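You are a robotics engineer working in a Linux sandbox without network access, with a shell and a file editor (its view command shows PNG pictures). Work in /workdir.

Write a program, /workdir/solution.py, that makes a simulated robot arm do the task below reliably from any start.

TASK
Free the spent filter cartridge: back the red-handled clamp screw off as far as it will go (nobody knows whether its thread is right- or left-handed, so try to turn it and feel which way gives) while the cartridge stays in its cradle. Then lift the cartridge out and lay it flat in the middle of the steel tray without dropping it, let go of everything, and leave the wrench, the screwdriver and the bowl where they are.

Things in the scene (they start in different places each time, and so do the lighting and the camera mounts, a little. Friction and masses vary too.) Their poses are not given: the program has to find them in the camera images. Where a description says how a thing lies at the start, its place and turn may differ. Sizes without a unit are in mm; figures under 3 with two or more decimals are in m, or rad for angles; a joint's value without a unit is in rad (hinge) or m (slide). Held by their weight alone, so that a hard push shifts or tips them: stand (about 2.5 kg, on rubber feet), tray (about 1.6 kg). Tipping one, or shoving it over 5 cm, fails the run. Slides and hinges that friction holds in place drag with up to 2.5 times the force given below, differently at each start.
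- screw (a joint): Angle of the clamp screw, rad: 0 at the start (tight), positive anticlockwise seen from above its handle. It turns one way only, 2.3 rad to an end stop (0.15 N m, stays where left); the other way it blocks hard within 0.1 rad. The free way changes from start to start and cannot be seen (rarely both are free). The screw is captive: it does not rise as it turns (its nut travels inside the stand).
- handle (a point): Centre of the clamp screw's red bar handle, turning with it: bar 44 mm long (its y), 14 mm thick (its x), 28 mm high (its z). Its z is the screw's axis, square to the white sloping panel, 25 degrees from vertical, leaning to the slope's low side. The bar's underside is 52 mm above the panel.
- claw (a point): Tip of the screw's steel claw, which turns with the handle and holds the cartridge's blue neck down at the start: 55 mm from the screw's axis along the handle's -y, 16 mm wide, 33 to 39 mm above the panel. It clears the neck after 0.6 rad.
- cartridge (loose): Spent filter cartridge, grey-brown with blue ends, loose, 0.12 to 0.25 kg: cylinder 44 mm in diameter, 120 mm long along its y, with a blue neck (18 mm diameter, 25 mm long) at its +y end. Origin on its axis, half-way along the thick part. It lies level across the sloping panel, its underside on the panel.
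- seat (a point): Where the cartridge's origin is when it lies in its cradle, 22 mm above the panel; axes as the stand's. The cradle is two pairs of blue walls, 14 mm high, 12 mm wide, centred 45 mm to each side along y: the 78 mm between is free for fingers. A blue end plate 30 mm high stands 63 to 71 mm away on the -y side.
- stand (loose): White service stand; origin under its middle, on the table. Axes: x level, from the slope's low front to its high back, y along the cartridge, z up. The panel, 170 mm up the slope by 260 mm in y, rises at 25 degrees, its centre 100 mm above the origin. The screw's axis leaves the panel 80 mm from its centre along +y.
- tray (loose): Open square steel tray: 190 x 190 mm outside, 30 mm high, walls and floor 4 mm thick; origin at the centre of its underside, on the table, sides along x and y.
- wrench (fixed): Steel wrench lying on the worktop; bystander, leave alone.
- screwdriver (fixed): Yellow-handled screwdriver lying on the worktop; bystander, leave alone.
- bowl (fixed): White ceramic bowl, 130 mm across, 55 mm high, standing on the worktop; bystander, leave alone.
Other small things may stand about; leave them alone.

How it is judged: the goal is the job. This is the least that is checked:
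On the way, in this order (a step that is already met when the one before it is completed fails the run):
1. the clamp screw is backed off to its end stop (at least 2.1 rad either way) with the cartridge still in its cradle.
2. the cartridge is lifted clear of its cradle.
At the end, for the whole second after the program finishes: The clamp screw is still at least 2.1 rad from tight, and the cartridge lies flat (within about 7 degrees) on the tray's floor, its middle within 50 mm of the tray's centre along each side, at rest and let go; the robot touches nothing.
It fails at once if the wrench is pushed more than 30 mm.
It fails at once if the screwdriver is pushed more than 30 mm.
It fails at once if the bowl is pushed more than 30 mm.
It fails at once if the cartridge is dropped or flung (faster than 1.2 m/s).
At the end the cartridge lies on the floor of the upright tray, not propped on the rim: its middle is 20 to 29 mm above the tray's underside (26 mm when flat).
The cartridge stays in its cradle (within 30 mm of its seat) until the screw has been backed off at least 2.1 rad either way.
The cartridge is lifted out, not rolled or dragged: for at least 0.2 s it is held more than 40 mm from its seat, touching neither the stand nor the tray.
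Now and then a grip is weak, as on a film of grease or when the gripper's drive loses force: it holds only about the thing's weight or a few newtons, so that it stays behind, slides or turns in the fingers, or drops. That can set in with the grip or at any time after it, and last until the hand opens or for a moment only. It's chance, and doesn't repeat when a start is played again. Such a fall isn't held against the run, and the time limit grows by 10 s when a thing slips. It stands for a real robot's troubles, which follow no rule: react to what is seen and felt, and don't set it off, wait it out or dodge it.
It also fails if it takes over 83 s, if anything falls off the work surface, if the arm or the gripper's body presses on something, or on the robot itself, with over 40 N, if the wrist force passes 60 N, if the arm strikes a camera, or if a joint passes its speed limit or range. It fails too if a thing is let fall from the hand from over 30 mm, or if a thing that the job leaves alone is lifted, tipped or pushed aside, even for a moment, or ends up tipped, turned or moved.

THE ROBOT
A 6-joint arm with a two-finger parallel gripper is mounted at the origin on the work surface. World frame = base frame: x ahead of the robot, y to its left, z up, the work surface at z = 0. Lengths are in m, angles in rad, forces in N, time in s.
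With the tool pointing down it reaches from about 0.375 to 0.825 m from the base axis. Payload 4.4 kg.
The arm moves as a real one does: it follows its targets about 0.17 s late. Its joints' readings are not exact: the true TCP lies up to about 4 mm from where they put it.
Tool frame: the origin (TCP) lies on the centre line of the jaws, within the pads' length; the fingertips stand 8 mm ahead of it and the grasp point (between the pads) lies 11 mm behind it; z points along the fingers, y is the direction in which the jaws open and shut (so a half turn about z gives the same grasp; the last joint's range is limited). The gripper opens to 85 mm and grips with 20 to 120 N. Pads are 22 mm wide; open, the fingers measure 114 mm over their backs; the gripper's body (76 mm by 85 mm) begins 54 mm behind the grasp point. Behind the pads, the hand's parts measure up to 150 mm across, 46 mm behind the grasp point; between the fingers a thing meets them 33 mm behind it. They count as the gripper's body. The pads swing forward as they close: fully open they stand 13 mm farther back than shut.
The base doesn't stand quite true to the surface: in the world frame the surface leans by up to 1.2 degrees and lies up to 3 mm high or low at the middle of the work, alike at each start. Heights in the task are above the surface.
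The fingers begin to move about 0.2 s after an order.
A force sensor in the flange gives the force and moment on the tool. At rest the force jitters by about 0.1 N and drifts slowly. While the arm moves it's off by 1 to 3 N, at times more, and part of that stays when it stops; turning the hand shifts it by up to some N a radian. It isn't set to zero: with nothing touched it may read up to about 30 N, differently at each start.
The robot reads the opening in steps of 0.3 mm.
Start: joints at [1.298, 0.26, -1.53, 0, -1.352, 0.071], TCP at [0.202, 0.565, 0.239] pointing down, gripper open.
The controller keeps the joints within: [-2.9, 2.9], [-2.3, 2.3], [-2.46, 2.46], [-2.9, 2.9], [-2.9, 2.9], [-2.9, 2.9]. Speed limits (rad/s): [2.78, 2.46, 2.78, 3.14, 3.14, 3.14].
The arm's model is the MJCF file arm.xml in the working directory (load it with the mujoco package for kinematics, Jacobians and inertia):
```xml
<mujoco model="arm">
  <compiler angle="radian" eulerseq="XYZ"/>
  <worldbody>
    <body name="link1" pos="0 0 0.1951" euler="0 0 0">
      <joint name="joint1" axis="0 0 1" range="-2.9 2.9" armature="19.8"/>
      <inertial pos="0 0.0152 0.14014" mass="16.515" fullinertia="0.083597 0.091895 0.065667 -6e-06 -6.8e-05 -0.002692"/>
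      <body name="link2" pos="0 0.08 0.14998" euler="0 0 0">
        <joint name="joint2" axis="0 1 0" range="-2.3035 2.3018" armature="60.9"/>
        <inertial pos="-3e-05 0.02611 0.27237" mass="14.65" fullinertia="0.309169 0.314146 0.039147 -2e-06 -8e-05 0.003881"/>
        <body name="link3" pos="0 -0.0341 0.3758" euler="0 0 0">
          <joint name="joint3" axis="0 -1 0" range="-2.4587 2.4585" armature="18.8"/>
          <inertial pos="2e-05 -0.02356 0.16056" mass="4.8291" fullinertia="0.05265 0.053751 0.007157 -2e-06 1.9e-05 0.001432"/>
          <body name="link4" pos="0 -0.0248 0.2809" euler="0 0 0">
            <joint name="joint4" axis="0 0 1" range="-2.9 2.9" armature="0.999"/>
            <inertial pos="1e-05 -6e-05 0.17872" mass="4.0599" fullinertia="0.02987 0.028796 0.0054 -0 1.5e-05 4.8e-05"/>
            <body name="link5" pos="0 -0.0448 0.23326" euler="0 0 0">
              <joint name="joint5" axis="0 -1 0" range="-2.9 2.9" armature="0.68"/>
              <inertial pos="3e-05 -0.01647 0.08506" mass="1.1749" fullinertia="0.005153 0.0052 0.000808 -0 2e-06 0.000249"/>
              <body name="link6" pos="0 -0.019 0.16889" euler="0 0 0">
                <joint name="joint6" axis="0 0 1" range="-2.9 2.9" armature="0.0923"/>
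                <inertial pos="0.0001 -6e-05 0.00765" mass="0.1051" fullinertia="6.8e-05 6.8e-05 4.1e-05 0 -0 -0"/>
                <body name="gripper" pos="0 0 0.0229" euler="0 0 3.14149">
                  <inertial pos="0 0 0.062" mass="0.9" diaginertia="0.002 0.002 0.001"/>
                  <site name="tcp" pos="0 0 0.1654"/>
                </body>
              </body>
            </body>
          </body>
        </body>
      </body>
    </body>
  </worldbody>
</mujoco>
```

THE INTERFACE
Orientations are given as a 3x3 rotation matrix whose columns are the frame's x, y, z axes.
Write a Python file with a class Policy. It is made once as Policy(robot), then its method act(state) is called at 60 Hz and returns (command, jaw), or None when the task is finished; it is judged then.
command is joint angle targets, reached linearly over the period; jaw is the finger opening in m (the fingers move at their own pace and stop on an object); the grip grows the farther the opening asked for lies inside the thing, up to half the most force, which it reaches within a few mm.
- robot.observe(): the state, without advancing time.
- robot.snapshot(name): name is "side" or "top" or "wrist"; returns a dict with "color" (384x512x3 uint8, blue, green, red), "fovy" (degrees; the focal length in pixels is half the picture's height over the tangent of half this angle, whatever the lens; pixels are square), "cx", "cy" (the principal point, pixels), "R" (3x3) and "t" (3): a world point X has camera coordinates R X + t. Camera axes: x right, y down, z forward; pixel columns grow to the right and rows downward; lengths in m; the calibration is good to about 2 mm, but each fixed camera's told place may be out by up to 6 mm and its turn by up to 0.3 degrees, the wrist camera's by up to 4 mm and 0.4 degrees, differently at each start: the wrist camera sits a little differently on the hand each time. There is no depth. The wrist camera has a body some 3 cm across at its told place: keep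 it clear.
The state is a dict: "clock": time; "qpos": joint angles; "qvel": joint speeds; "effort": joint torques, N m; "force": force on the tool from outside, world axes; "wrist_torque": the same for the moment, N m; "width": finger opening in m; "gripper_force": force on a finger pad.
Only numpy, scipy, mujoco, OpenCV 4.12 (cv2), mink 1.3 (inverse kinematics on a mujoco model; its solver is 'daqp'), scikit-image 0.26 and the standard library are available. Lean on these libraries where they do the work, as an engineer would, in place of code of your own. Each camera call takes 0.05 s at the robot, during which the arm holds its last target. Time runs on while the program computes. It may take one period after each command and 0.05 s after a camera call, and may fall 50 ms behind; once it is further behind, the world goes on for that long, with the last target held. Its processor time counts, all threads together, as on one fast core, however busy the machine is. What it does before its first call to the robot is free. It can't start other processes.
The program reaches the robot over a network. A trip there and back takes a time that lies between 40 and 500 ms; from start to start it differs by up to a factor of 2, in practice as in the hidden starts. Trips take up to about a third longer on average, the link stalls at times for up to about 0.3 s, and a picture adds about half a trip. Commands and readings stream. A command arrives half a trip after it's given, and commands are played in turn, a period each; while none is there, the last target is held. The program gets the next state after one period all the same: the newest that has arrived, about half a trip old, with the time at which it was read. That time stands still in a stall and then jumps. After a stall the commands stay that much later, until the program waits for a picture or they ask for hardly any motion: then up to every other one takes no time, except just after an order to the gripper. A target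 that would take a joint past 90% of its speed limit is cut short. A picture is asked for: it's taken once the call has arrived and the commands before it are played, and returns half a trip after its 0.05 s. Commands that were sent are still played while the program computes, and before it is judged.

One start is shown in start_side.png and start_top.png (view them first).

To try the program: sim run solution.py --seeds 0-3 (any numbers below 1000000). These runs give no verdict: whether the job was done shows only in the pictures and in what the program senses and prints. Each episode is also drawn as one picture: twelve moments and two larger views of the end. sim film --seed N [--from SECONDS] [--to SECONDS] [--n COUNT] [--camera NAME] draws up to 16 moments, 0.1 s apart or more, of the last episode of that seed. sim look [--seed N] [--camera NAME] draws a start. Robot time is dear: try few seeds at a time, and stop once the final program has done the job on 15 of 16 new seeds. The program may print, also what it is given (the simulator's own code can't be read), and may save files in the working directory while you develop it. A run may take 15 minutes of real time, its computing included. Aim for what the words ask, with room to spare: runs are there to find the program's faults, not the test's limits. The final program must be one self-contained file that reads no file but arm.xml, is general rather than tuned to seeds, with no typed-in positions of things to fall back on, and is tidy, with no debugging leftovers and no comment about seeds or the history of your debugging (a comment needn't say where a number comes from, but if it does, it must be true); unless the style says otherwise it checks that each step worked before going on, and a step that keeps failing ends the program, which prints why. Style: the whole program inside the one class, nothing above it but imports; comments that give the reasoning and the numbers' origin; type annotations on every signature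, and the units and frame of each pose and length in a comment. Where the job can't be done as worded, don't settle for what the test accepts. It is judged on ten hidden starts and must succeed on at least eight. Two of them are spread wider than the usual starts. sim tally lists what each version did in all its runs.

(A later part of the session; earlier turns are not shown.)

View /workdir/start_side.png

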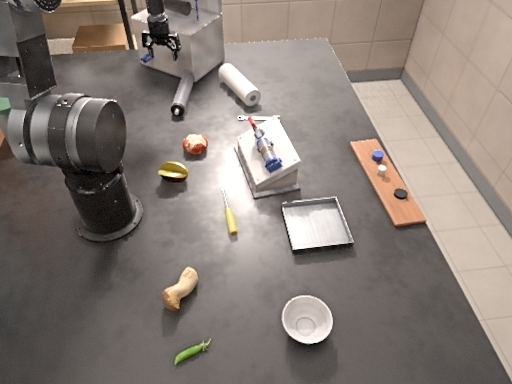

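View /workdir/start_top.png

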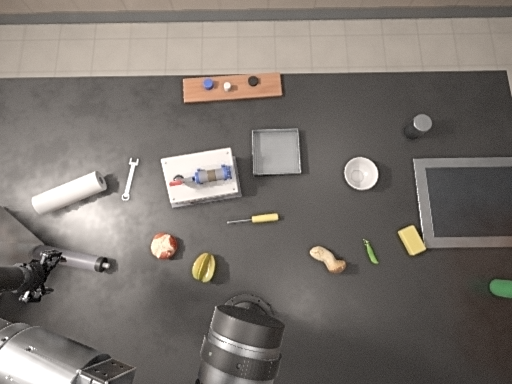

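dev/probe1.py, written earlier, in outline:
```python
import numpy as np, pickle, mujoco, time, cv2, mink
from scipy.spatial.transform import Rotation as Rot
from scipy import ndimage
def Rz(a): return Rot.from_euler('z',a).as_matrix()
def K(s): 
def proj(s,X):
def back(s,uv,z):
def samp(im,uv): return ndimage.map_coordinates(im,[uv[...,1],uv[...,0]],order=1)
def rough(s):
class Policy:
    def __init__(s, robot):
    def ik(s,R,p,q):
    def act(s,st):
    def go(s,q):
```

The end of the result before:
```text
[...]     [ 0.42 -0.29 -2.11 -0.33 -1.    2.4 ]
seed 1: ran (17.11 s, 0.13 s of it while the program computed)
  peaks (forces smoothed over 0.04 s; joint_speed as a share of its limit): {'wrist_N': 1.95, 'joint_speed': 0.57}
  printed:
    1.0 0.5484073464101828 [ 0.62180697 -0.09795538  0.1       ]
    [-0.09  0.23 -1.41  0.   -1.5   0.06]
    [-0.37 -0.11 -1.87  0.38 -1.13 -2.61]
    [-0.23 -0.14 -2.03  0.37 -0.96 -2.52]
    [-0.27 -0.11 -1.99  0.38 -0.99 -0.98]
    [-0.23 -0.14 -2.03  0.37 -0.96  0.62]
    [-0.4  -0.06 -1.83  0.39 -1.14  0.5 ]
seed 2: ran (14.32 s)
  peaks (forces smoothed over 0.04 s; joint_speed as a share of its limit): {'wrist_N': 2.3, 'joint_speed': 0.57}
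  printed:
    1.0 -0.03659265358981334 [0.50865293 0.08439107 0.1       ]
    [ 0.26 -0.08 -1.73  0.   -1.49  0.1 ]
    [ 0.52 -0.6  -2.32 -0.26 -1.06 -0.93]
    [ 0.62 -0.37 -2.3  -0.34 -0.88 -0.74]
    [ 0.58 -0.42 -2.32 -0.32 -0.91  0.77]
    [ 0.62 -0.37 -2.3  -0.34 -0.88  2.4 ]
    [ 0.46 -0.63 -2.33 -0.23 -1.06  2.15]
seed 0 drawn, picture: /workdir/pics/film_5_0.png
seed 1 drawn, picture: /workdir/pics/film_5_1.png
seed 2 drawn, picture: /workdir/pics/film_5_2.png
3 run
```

```bash
cd /workdir; python -c "
import cv2,numpy as np,pickle,glob
rows=[]
for f in sorted(glob.glob('data/s1*')):
    d=pickle.load(open(f,'rb'))
    rows.append(np.vstack([w['color'] for w in d['w']]))
cv2.imwrite('m.png',np.hstack(rows)[:384*3]);cv2.imwrite('m2.png',np.hstack(rows)[384*3:])"
```

View /workdir/m.png

View /workdir/m2.png

View /workdir/pics/film_5_2.png

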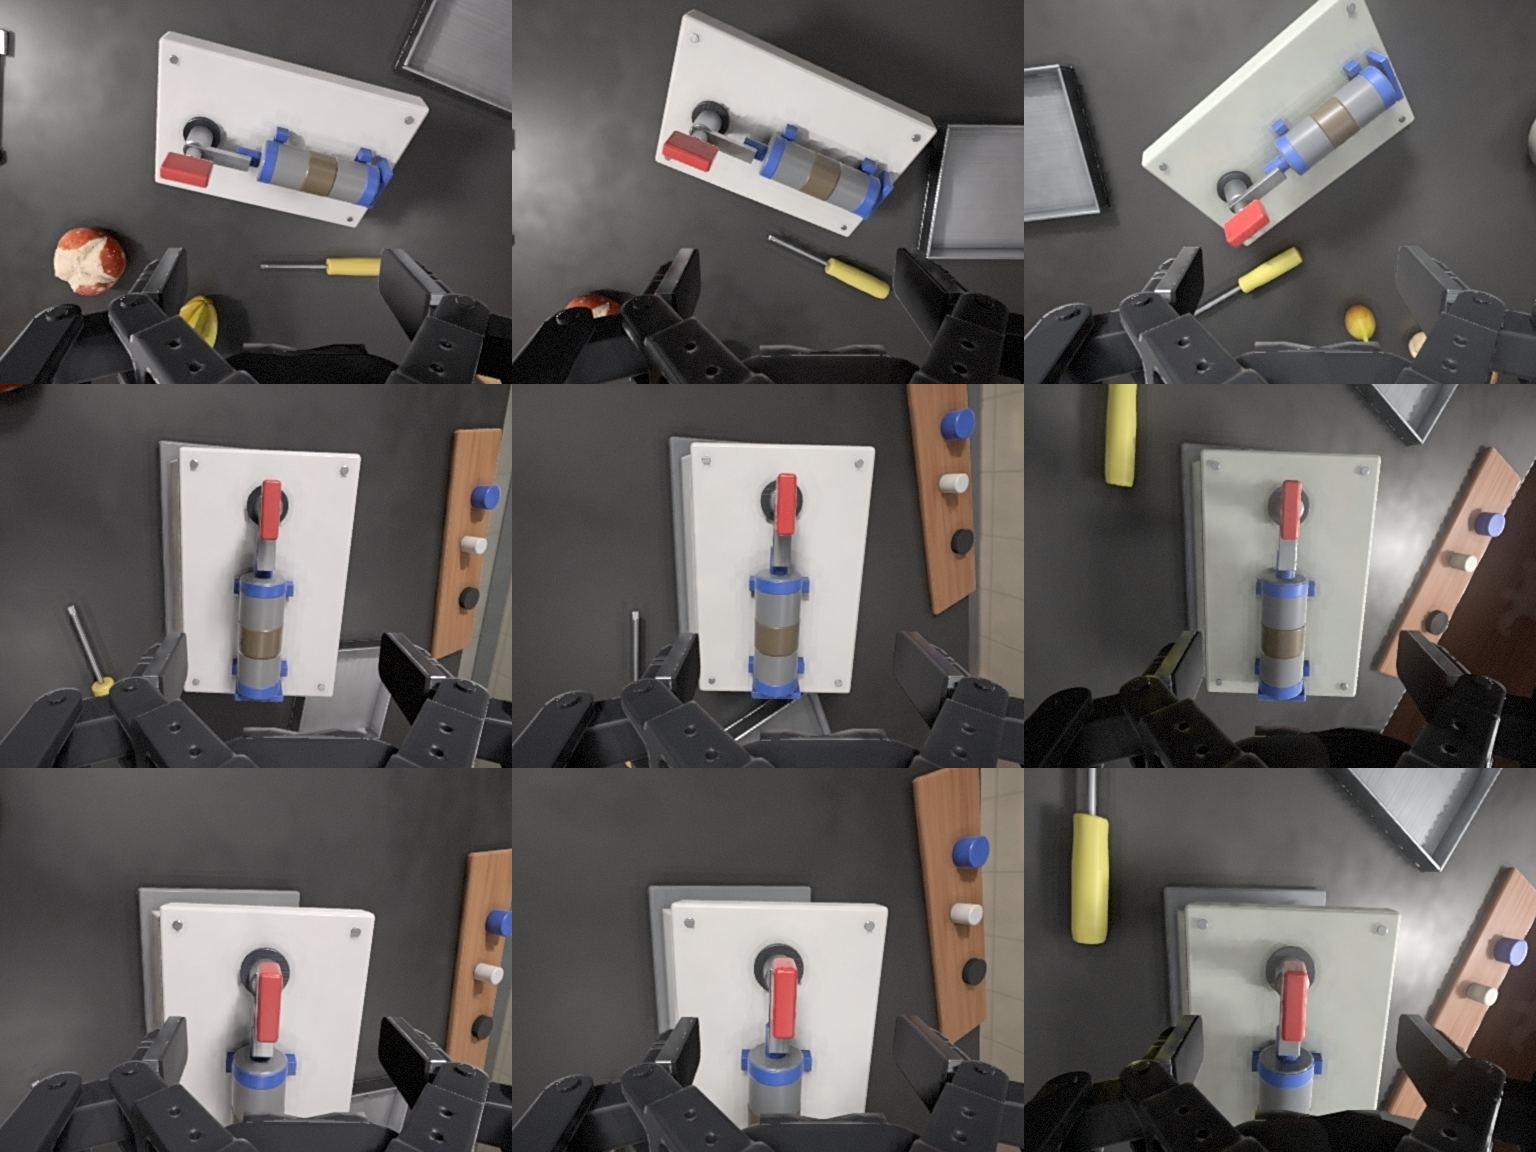

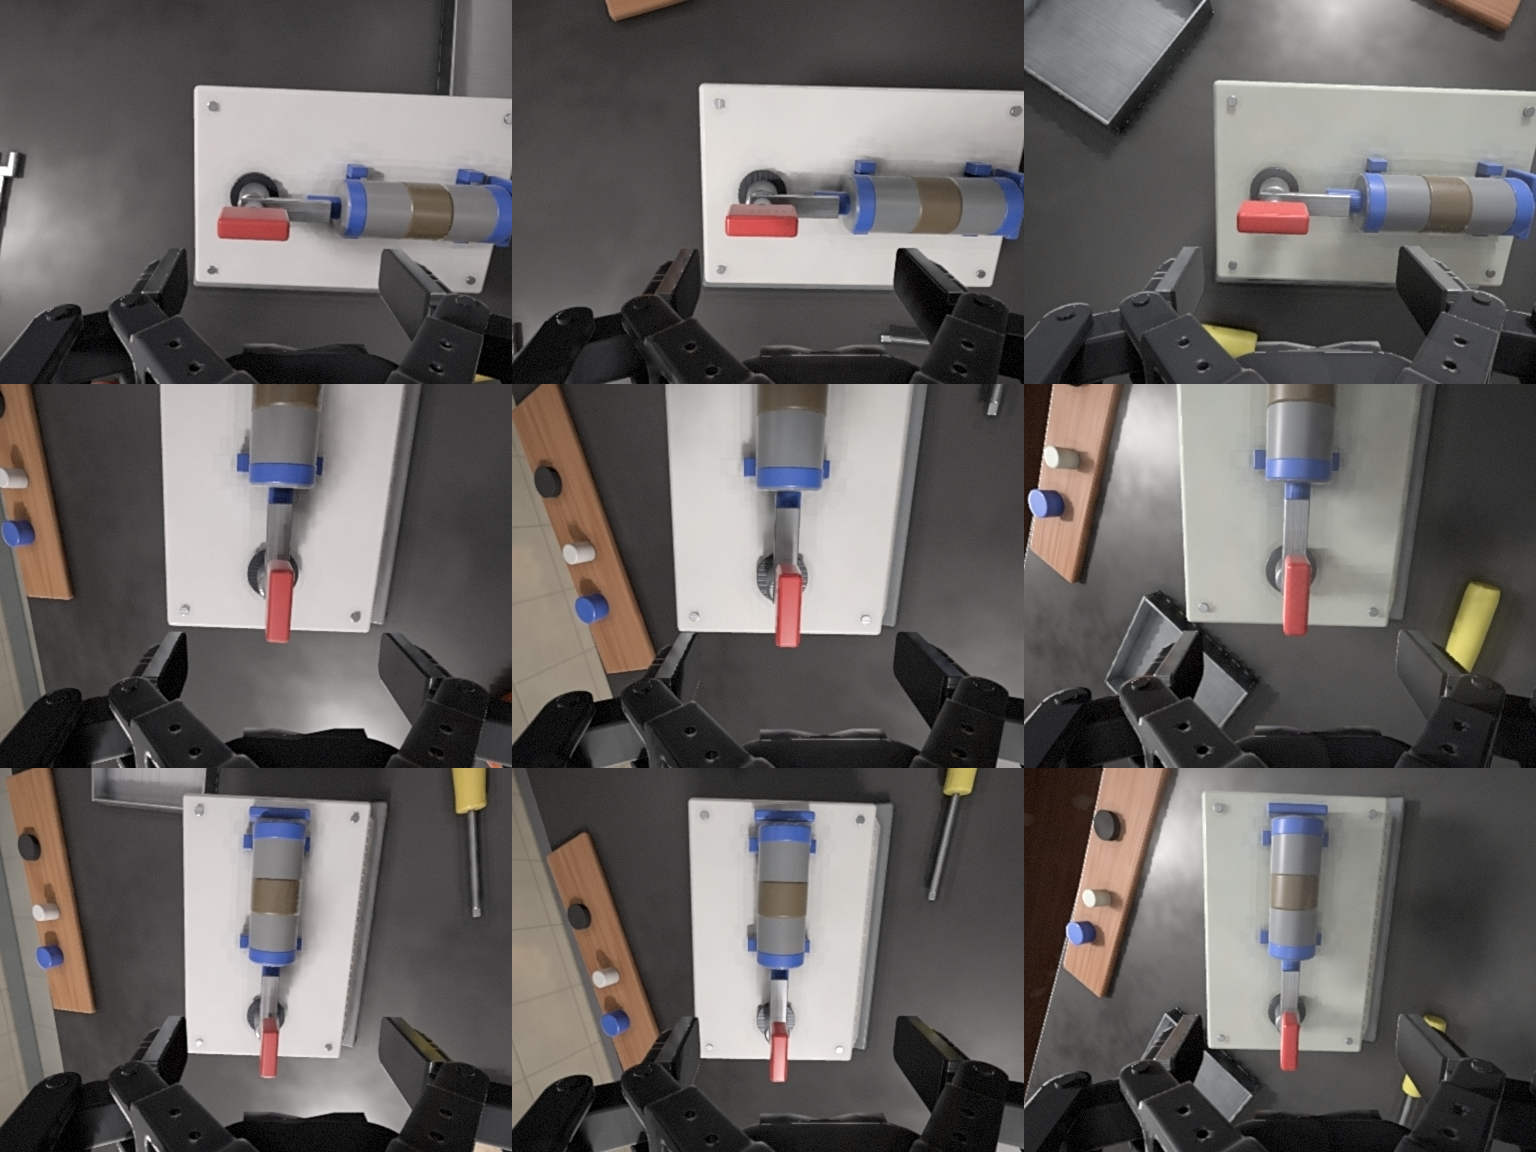

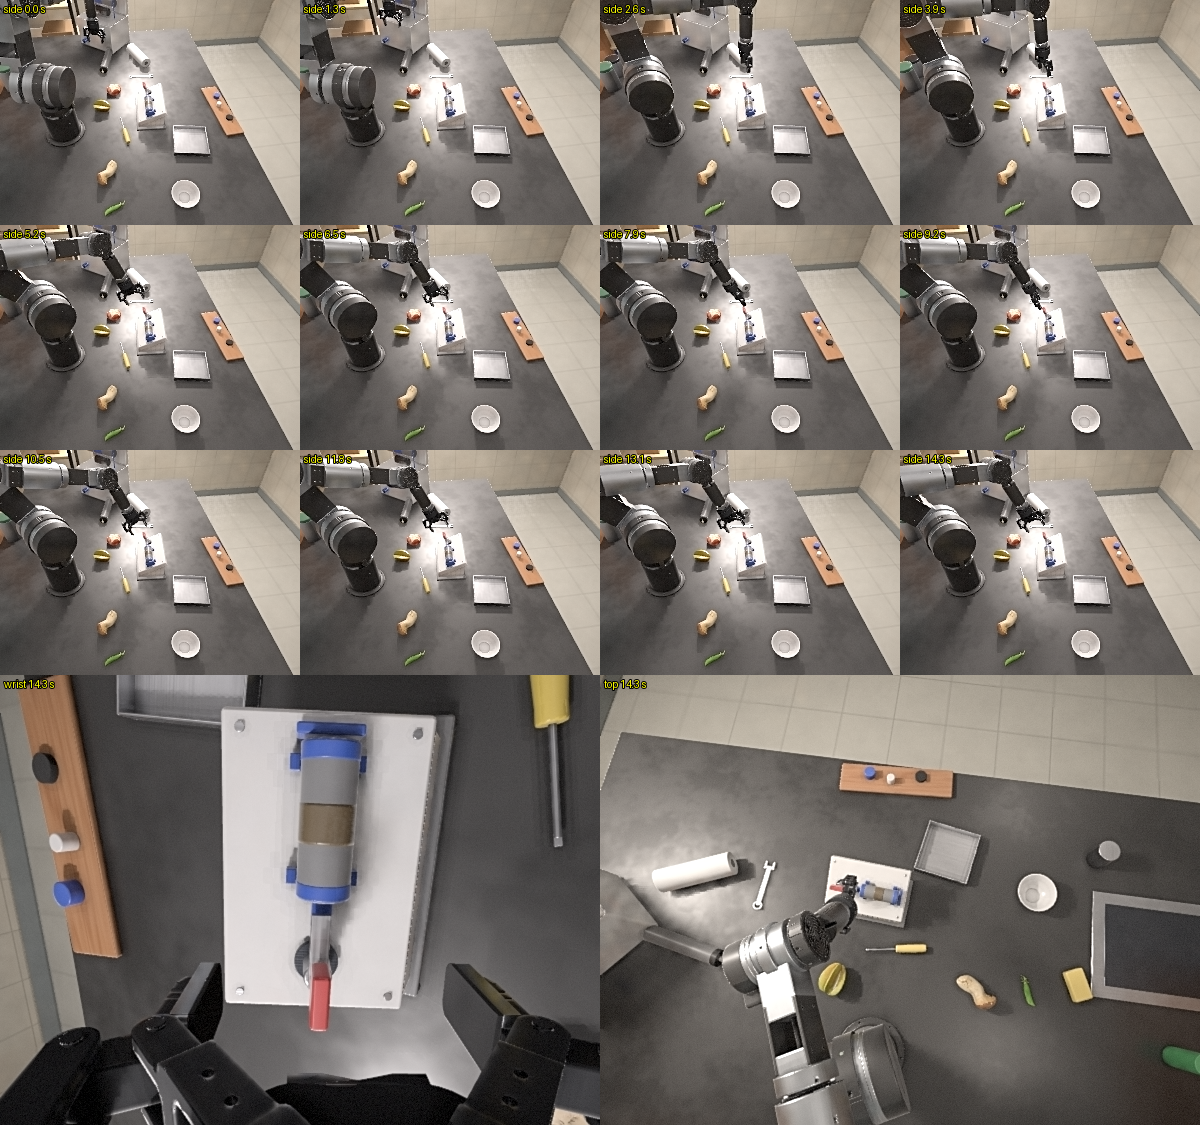

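```bash
cd /workdir; cat > dev/fit1.py <<'E'
import sys; sys.path.insert(0,'dev')
from probe1 import *
import glob
from scipy.optimize import least_squares
np.set_printoptions(precision=2,suppress=True,linewidth=170)
def P(s,X,cam):
    c=X@s['R'].T+s['t']; c=c@Rot.from_rotvec(cam[3:6]).as_matrix().T+cam[:3]
    u=c[...,:2]/c[...,2:]; u=u*(1+cam[6]*(u**2).sum(-1,keepdims=True))
    return u*K(s)+[s['cx'],s['cy']]
def boxedges(c,h,eye,n,top=False):
    out=[]
    for a in range(3):
        b,d=(a+1)%3,(a+2)%3
        for sb in(-1,1):
            for sd in(-1,1):
                vb=sb*(eye[b]-c[b])>h[b]; vd=sd*(eye[d]-c[d])>h[d]
                if vb==vd: continue
                pt=np.zeros((n,3)); pt[:,a]=np.linspace(-.8,.8,n)*h[a]; pt[:,b]=sb*h[b]; pt[:,d]=sd*h[d]
                if top and (a==2 or pt[0,2]<0): continue
                out.append((pt+c,np.tile(np.eye(3)[a],(n,1))))
    return np.vstack([o[0] for o in out]),np.vstack([o[1] for o in out])
def fit(ws,R0,p0,draw=None):
    x=np.zeros(13+3)
    def pose(x): return Rot.from_rotvec(x[3:6]).as_matrix()@R0,p0+x[:3]
    for rng in(22,10,4,3):
        R,p=pose(x); obs=[]
        for s in ws:
            b,g,r=np.moveaxis(s['color'].astype(np.float32),2,0)
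            eye=R.T@(-s['R'].T@s['t']-p)
            for k,(ch,c,h,top,n) in enumerate([(np.minimum(np.minimum(r,g),b),np.array([0,0,-.006]),[.085,.13,.006],True,24),(np.clip(r-np.maximum(g,b),0,255),np.array([0,.08,.066]),[.007,.022,.014],False,8)]):
                X,T=boxedges(c,h,eye,n,top)
                uv=P(s,X@R.T+p,x[6:13]); t=P(s,(X+T*.001)@R.T+p,x[6:13])-uv; nn=t[:,::-1]*[1,-1]; nn/=np.linalg.norm(nn,axis=1,keepdims=True)
                nn*=np.sign(((uv-P(s,c@R.T+p,x[6:13]))*nn).sum(1))[:,None]
                o=np.arange(-rng,rng+.1,.5); pr=samp(ch,uv[:,None]+o[None,:,None]*nn[:,None])
                gr=-ndimage.gaussian_filter1d(pr,1.5,axis=1,order=1); i=gr[:,1:-1].argmax(1)+1; ar=np.arange(len(i))
                a,bb,cc=gr[ar,i-1],gr[ar,i],gr[ar,i+1]; off=o[i]+.25*np.clip((a-cc)/(a-2*bb+cc-1e-6),-1,1)
                e=uv+off[:,None]*nn
                ok=(bb>4)&(e>3).all(1)&(e<[508,380]).all(1)&((e[:,1]<245)|((e[:,0]>195)&(e[:,0]<375)&(e[:,1]<335)))
                obs.append((s,X[ok],e[ok],nn[ok],k,c))
        def res(x,split=False):
            R,p=pose(x)
            r=[((P(s,(X+k*(x[13:16]))@R.T+p,x[6:13])-e)*nn).sum(1) for s,X,e,nn,k,c in obs]
            if split: return r
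            return np.concatenate(r+[x[6:9]/.003,x[9:12]/.005,x[13:16]/1e-5])
        x=least_squares(res,x,loss='cauchy',f_scale=max(.7,rng/4),x_scale=[.01]*16).x
    rr=res(x,True)
    R,p=pose(x)
    print('handle',(p+R@[0,.08,.066])*1e3,'p',p*1e3,'up',np.degrees((R@RP.T)[:2,2]),'yaw %.2f'%np.degrees(np.arctan2(-R[0,1],R[1,1])),'cam',x[6:9]*1e3,np.degrees(x[9:12]),'k %.3f'%x[12],'res',np.array([np.median(np.abs(r)) for r in rr]),np.array([np.median(r) for r in rr]))
    if draw:
        ims=[]
        for j,s in enumerate(ws):
            im=cv2.resize(s['color'],None,fx=2,fy=2,interpolation=cv2.INTER_CUBIC)
            for (_,X,e,nn,k,c),r in zip(obs[2*j:2*j+2],rr[2*j:]):
                for u,ri in zip(P(s,X@R.T+p,x[6:13]),r): cv2.circle(im,tuple(np.round(u*2+.5).astype(int)),2,(0,255,0) if abs(ri)<1 else (0,0,255),-1)
            ims.append(im)
        cv2.imwrite(draw,np.vstack([np.hstack(ims[i:i+2]) for i in(0,2,4)]))
    return R,p,x
if __name__=='__main__':
  for f in sorted(glob.glob('data/s1*')):
    d=pickle.load(open(f,'rb')); R,p=d['rough']; print(f,p)
    fit(d['w'],R,p,'m.png')
    for ii in[(1,5),(2,4),(1,3),(1,3,5)]: fit([d['w'][i] for i in ii],R,p)
    print([np.abs(w['q']-w['qc']).max().round(4) for w in d['w']])
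E
python dev/fit1.py
```

View /workdir/m.png

```text
data/s1_-0.04_0.509.pkl [0.51 0.08 0.1 ]
handle [479.62 159.73 164.89] p [501.84  78.9  103.82] up [-0.18 -0.93] yaw -4.15 cam [1.25 2.   6.55] [ 0.02 -0.09  0.05] k 0.021 res [0.2  0.79 0.39 1.12 0.21 1.08 0.15 0.51 0.33 1.04 0.28 0.93] [-0.14  0.79 -0.09  1.12  0.21  1.08 -0.03  0.51  0.31  1.04 -0.09  0.93]
handle [483.53 159.84 157.16] p [505.57  78.99  96.05] up [-0.05 -0.92] yaw -4.18 cam [2.11 2.88 0.3 ] [-0.22 -0.2  -0.04] k 0.066 res [0.15 0.68 0.16 0.82] [-0.01  0.68 -0.03  0.82]
handle [482.36 158.78 157.87] p [504.83  77.78  97.12] up [-0.38 -0.76] yaw -4.12 cam [-0.77  5.11  0.23] [0.11 0.32 0.04] k 0.012 res [0.13 1.25 0.19 1.19] [ 0.02  1.25 -0.05  1.19]
handle [482.39 160.39 159.13] p [504.48  79.35  98.3 ] up [-0.23 -0.78] yaw -4.27 cam [2.85 3.3  0.29] [-0.09 -0.33 -0.03] k 0.011 res [0.28 0.94 0.16 0.72] [ 0.07  0.94 -0.09  0.72]
handle [481.94 159.85 159.45] p [504.4   78.92  98.6 ] up [-0.11 -0.76] yaw -3.93 cam [2.08 3.13 0.53] [-0.02 -0.22  0.32] k 0.016 res [0.28 0.8  0.12 0.43 0.25 0.92] [ 0.1   0.8  -0.04  0.43 -0.03  0.92]
[np.float64(0.0005), np.float64(0.0022), np.float64(0.0082), np.float64(0.0004), np.float64(0.0004), np.float64(0.0086)]
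data/s1_-0.28_0.601.pkl [0.6  0.06 0.1 ]
handle [592.94 144.85 164.77] p [596.28  61.05 103.76] up [-0.2  -0.82] yaw -17.11 cam [3.15 1.85 4.16] [-0.03 -0.56 -0.31] k 0.025 res [0.19 0.57 0.2  1.08 0.3  1.08 0.21 0.34 0.36 1.01 0.27 0.86] [-0.14  0.57 -0.02  1.08  0.3   1.08 -0.15  0.27  0.01  1.01  0.04  0.5 ]
handle [582.92 144.92 185.  ] p [584.17  61.91 122.83] up [ 3.12 -1.5 ] yaw -16.14 cam [5.37 6.41 0.23] [ 1.83 -0.97 -0.02] k -0.294 res [0.58 0.35 0.64 0.5 ] [-0.58  0.25  0.37  0.5 ]
handle [588.21 143.38 170.62] p [592.72  61.98 106.51] up [ 1.49 -2.87] yaw -15.12 cam [-0.79  6.72  0.21] [2.06 0.33 0.04] k 0.105 res [0.28 0.63 0.51 0.72] [ 0.2   0.63 -0.29  0.65]
handle [595.27 144.83 160.67] p [598.69  60.74 100.06] up [ 0.   -0.54] yaw -16.91 cam [4.04 3.22 0.3 ] [-0.03 -0.74 -0.02] k 0.026 res [0.29 0.7  0.28 0.57] [ 0.1   0.7  -0.14  0.57]
handle [594.23 144.93 161.85] p [597.63  60.85 101.23] up [-0.09 -0.55] yaw -16.99 cam [3.89 2.22 1.07] [-0.09 -0.66 -0.11] k 0.020 res [0.24 0.92 0.23 0.38 0.31 0.73] [ 0.2   0.92 -0.22  0.38  0.02  0.59]
[np.float64(0.0005), np.float64(0.0049), np.float64(0.0079), np.float64(0.0004), np.float64(0.0005), np.float64(0.0087)]
data/s1_0.55_0.622.pkl [ 0.62 -0.1   0.1 ]
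handle [558.39 -51.23 163.17] p [ 622.92 -105.98  103.22] up [-0.58 -0.81] yaw 29.77 cam [-2.09  0.2   6.51] [-0.16 -0.22  0.19] k 0.020 res [0.17 1.44 0.2  0.6  0.12 0.66 0.33 1.16 0.44 0.99 0.24 0.8 ] [ 0.04  1.44 -0.04  0.6   0.12  0.56 -0.25  1.16  0.44  0.99 -0.09  0.73]
handle [561.31 -48.5  155.25] p [ 625.71 -103.62   95.51] up [-0.7  -0.74] yaw 29.50 cam [-1.4   2.98  0.29] [-0.11 -0.33 -0.01] k 0.064 res [0.16 0.54 0.19 0.7 ] [-0.06  0.54 -0.01  0.7 ]
handle [562.31 -49.34 153.41] p [ 626.41 -104.6    93.46] up [-0.76 -1.01] yaw 29.13 cam [-0.82  4.7   0.23] [ 0.04 -0.49 -0.01] k 0.113 res [0.29 0.55 0.3  0.88] [-0.26  0.55  0.01  0.88]
handle [560.43 -49.69 157.34] p [ 624.76 -104.43   97.16] up [-0.55 -1.01] yaw 29.59 cam [-1.81  1.    0.22] [-0.34 -0.2  -0.02] k 0.023 res [0.2  0.59 0.27 1.07] [ 0.01  0.59 -0.19  1.07]
handle [560.94 -49.04 156.55] p [ 625.36 -104.04   96.7 ] up [-0.56 -0.69] yaw 29.67 cam [-0.55  2.79  0.29] [-0.07 -0.47  0.14] k 0.043 res [0.12 0.67 0.36 1.06 0.17 0.75] [-0.01  0.65 -0.25  1.06  0.02  0.75]
[np.float64(0.0007), np.float64(0.0001), np.float64(0.0017), np.float64(0.0004), np.float64(0.0004), np.float64(0.0007)]
```

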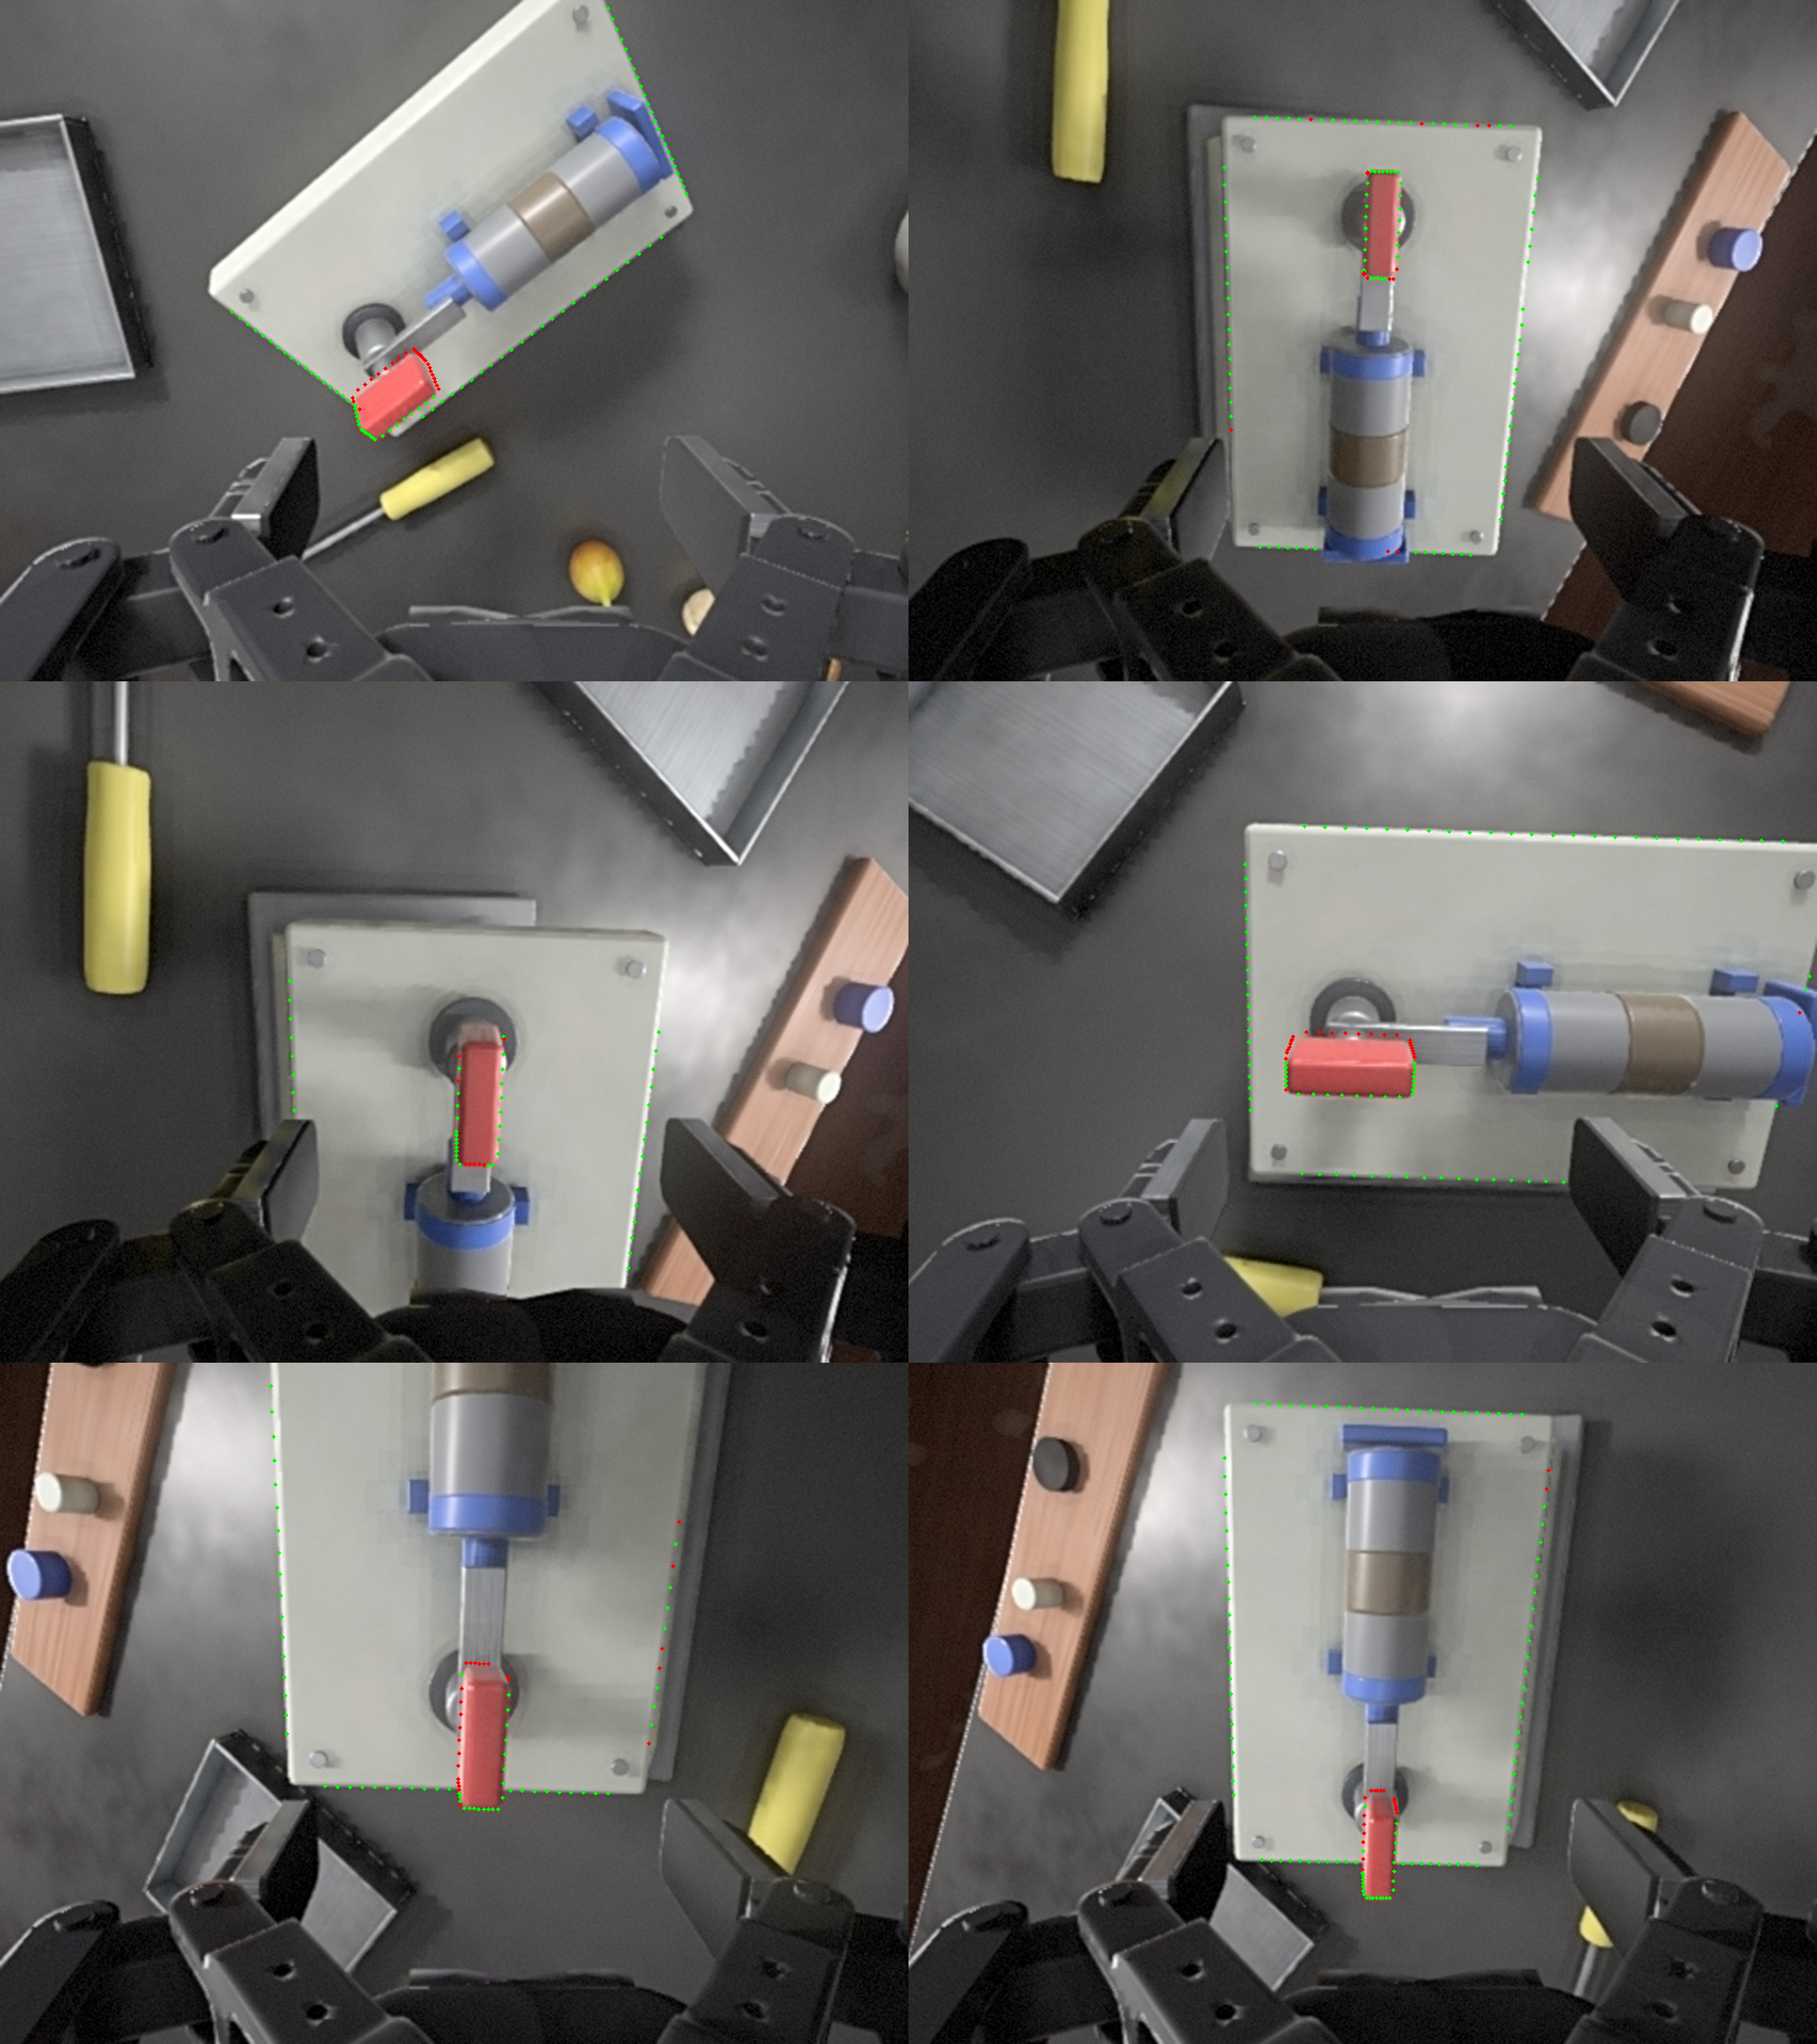

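```bash
cd /workdir; python -c "import matplotlib" ; cat > dev/plot.py <<'E'
import numpy as np,cv2
def plot(t,series,fn,W=1500,H=220):
    cols=[(0,0,220),(0,160,0),(220,0,0),(0,150,200),(160,0,160),(90,90,90)]
    out=[]
    for name,Y in series:
        Y=np.array(Y,float).reshape(len(t),-1); im=np.full((H,W,3),255,np.uint8); lo,hi=Y.min(),Y.max()+1e-9
        X=((t-t[0])/(t[-1]-t[0])*(W-80)+70)
        for s in np.arange(np.ceil(t[0]),t[-1]):
            x=int((s-t[0])/(t[-1]-t[0])*(W-80)+70); cv2.line(im,(x,0),(x,H),(230,230,230)); cv2.putText(im,'%d'%s,(x,H-2),0,.35,(0,0,0))
        f=lambda y:(H-15)-(y-lo)/(hi-lo)*(H-30)
        for v in np.linspace(lo,hi,5): cv2.putText(im,'%.3g'%v,(0,int(f(v))),0,.4,(0,0,0)); cv2.line(im,(70,int(f(v))),(W,int(f(v))),(235,235,235))
        for k in range(Y.shape[1]): cv2.polylines(im,[np.c_[X,f(Y[:,k])].astype(np.int32)],False,cols[k%6],1,cv2.LINE_AA)
        cv2.putText(im,name,(80,12),0,.5,(0,0,0)); out.append(im)
    cv2.imwrite(fn,np.vstack(out))
E
python -c "
import sys;sys.path.insert(0,'dev')
from plot import *
import pickle
d=pickle.load(open('data/s1_-0.28_0.601.pkl','rb'));L=d['log'][1:]
t=np.array([s['clock'] for s,q in L]);g=lambda k:np.array([s[k] for s,q in L])
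qc=np.array([q for s,q in L])
plot(t,[('q',g('qpos')),('err',np.clip(g('qpos')-qc,-.02,.02)),('F',g('force')-g('force')[0]),('T',g('wrist_torque')-g('wrist_torque')[0]),('eff6',g('effort')[:,5]),('dt',np.diff(t,prepend=t[0]))],'m.png')
"
```

View /workdir/m.png

```text
Traceback (most recent call last):
  File "<string>", line 1, in <module>
    import matplotlib
ModuleNotFoundError: No module named 'matplotlib'
```

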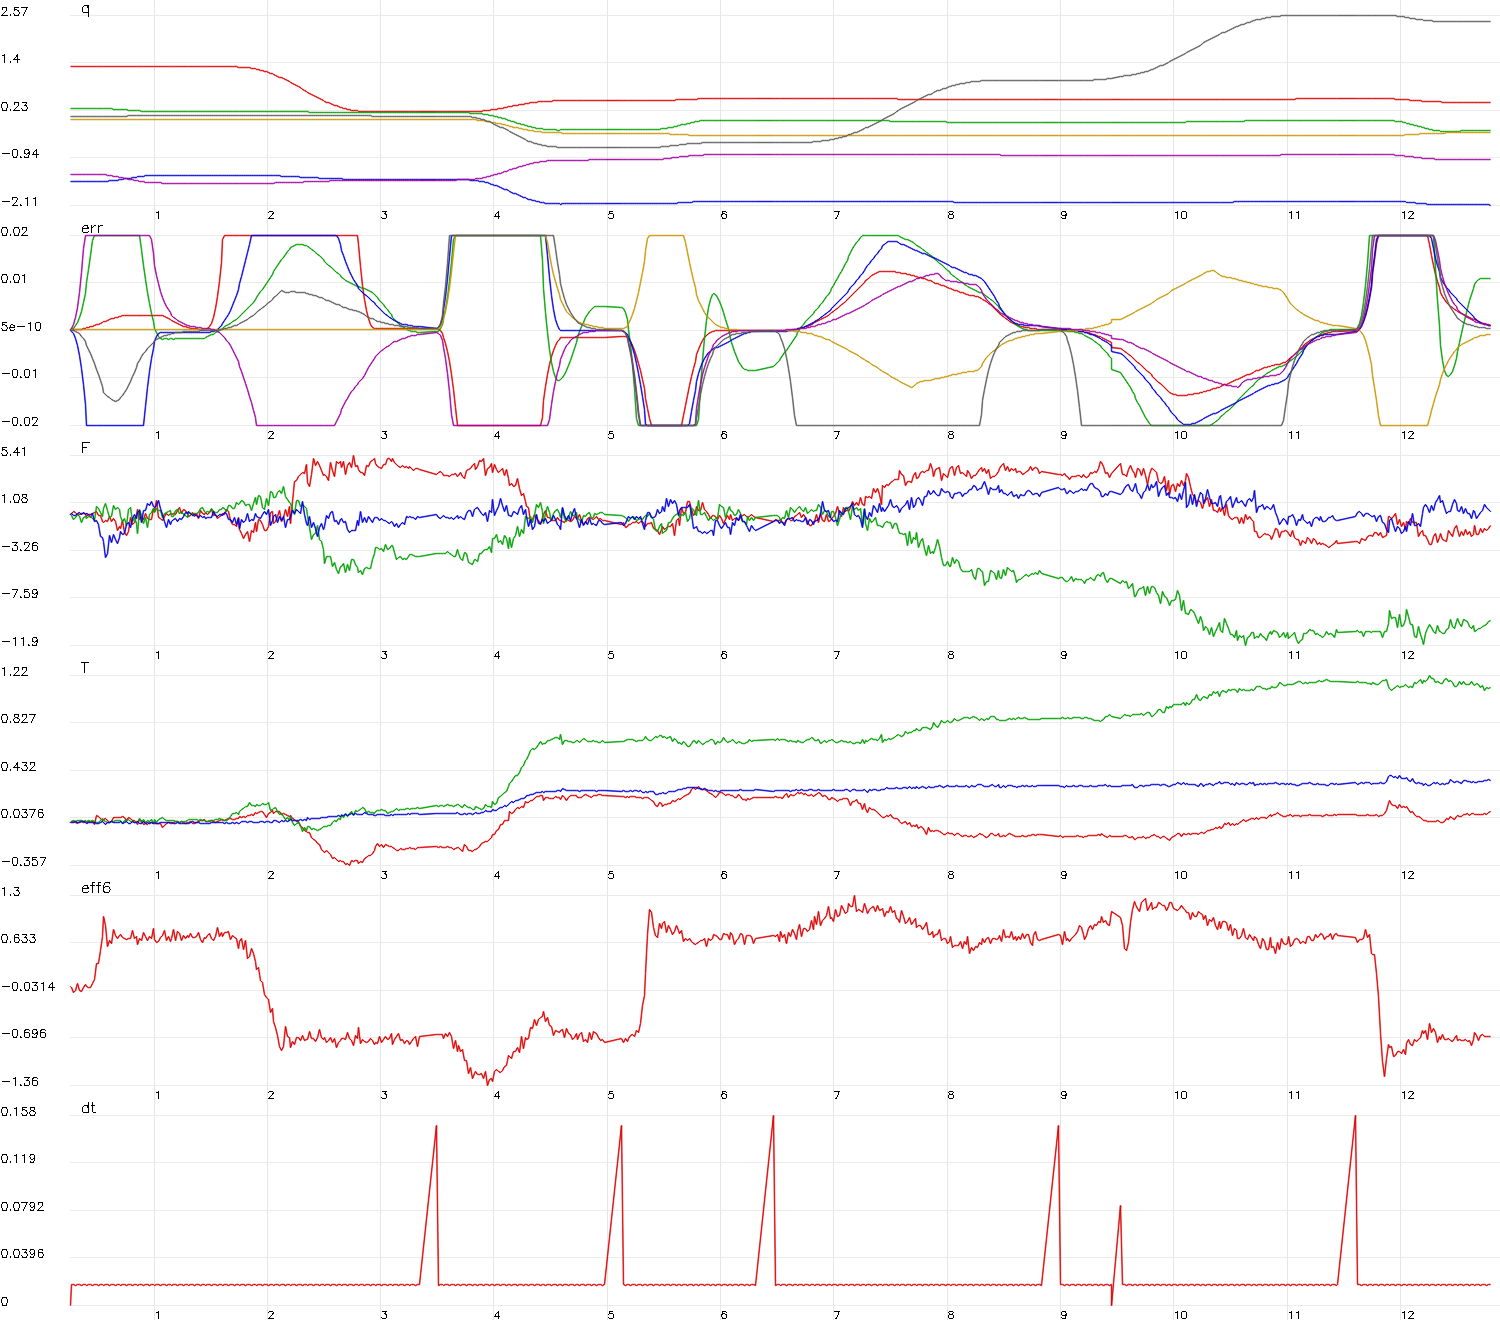

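```bash
cd /workdir; cat > dev/meas.py <<'E'
from fit1 import *
for f in sorted(glob.glob('data/s1*')):
    d=pickle.load(open(f,'rb')); R,p=d['rough']
    R,p,x=fit(d['w'],R,p)
    for i in (1,5):
        s=d['w'][i]; y=np.arange(-.125,.06,.00025)
        X=np.c_[0*y,y,0*y+.044]; uv=P(s,X@R.T+p,x[6:13]); c=np.array([samp(s['color'][...,k].astype(float),uv) for k in range(3)])
        g=ndimage.gaussian_filter1d(c[0]-c[2],3,order=1)
        from scipy.signal import find_peaks
        pk=find_peaks(np.abs(g),height=1.2)[0]; print(y[pk]*1e3,g[pk]); 
    print([c[:,np.argmin(abs(y-v))] for v in(-.105,-.085,-.052)])
E
python dev/meas.py | grep -v ^handle; python -c "
import cv2,numpy as np,pickle,glob
ims=[]
for f in sorted(glob.glob('data/s1*')):
    d=pickle.load(open(f,'rb'))
    ims.append(cv2.resize(d['w'][3]['color'][130:290,190:512],None,fx=4,fy=4,interpolation=cv2.INTER_CUBIC))
cv2.imwrite('m.png',np.vstack(ims[:2]))"
```

View /workdir/m.png

```text
[-106.5   -93.25    0.     11.75   18.75   25.25   53.5 ] [ 3.48 -3.88  4.57 -4.31  1.69 -1.91 -5.3 ]
[-113.75 -108.   -103.25  -91.75  -59.75  -30.25    2.     13.     23.5 ] [ 3.64 -2.22  5.33 -5.49 -1.55  1.46  4.99 -3.65 -2.04]
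[array([98.7 , 77.46, 74.32]), array([134.51, 132.77, 135.77]), array([ 91.08, 107.08, 121.56])]
[-107.    -93.25  -61.75  -31.5     0.     11.5    18.     25.     53.75] [ 3.56 -3.99 -1.35  1.34  4.88 -4.43  2.26 -2.41 -6.25]
[-113.75 -108.   -103.75  -92.25  -60.25  -30.      1.5    12.5    23.5 ] [ 3.49 -2.3   5.19 -5.42 -1.7   1.56  4.61 -3.14 -1.8 ]
[array([108.98,  85.86,  80.39]), array([134.56, 132.66, 132.1 ]), array([ 89.81, 105.81, 118.82])]
[-106.25  -93.      0.25   11.75   18.     26.     53.5 ] [ 3.63 -3.69  3.97 -3.25  2.02 -2.95 -4.39]
[-114.25 -108.   -103.75  -92.    -60.75  -30.5     1.25   12.5    23.5 ] [ 4.27 -2.28  3.89 -4.21 -1.28  1.27  3.99 -1.63 -2.75]
[array([144.1 , 116.46, 108.53]), array([137.83, 133.25, 131.83]), array([ 97.07, 107.3 , 116.1 ])]
```

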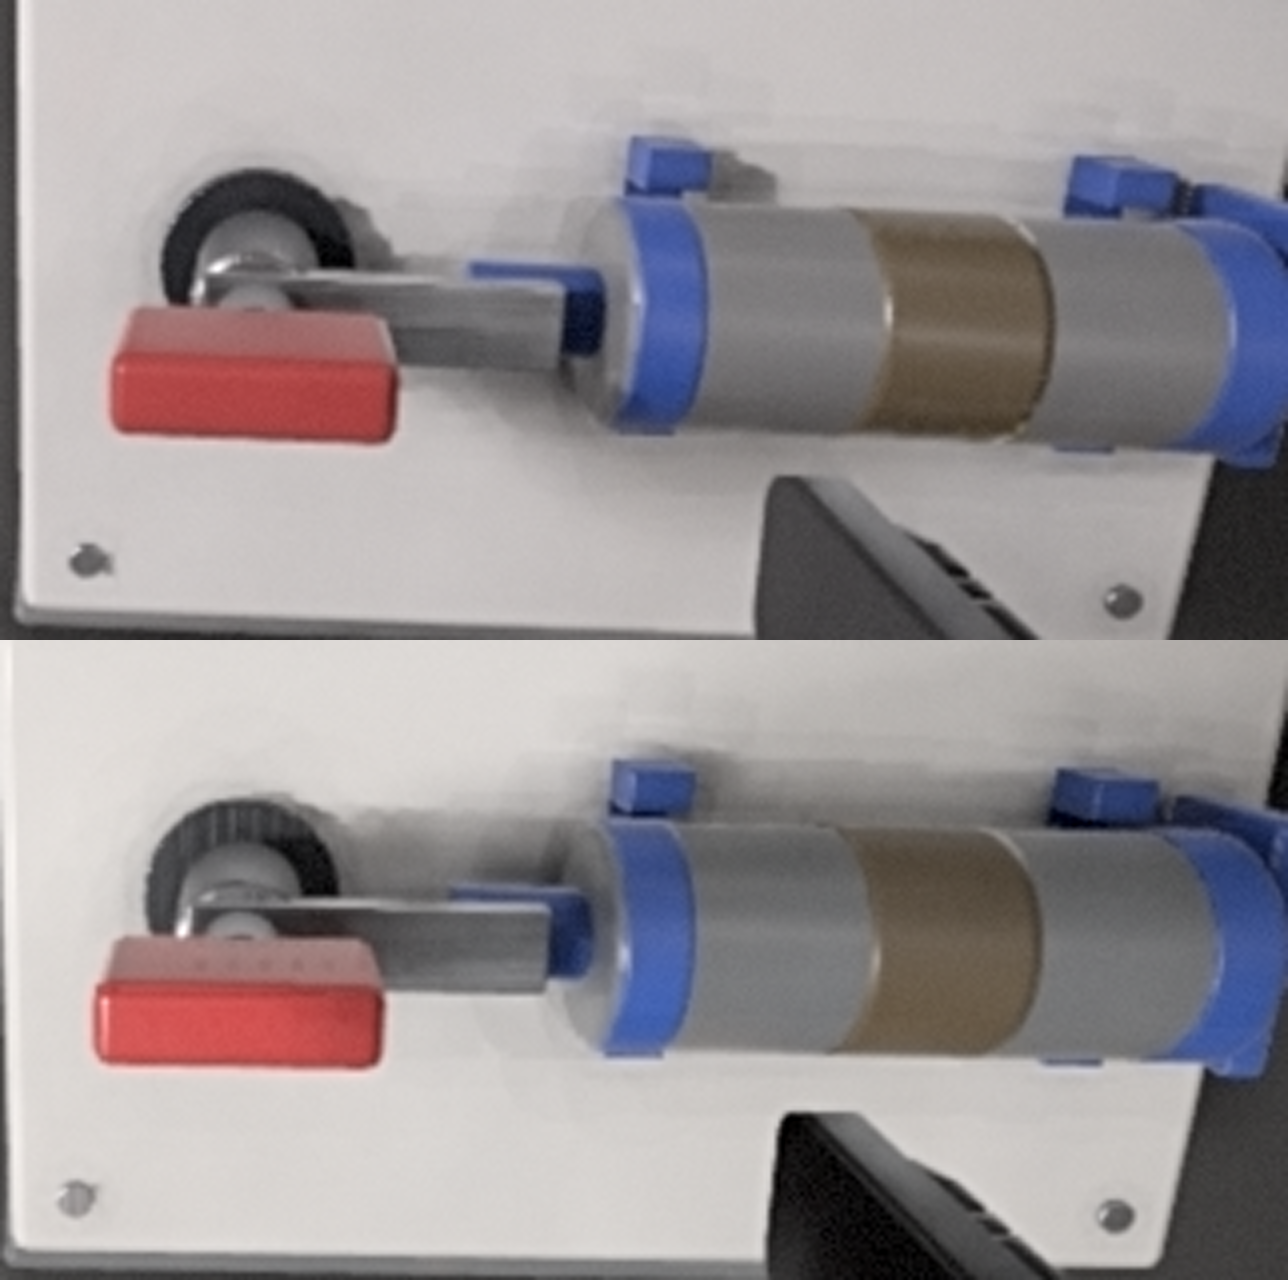

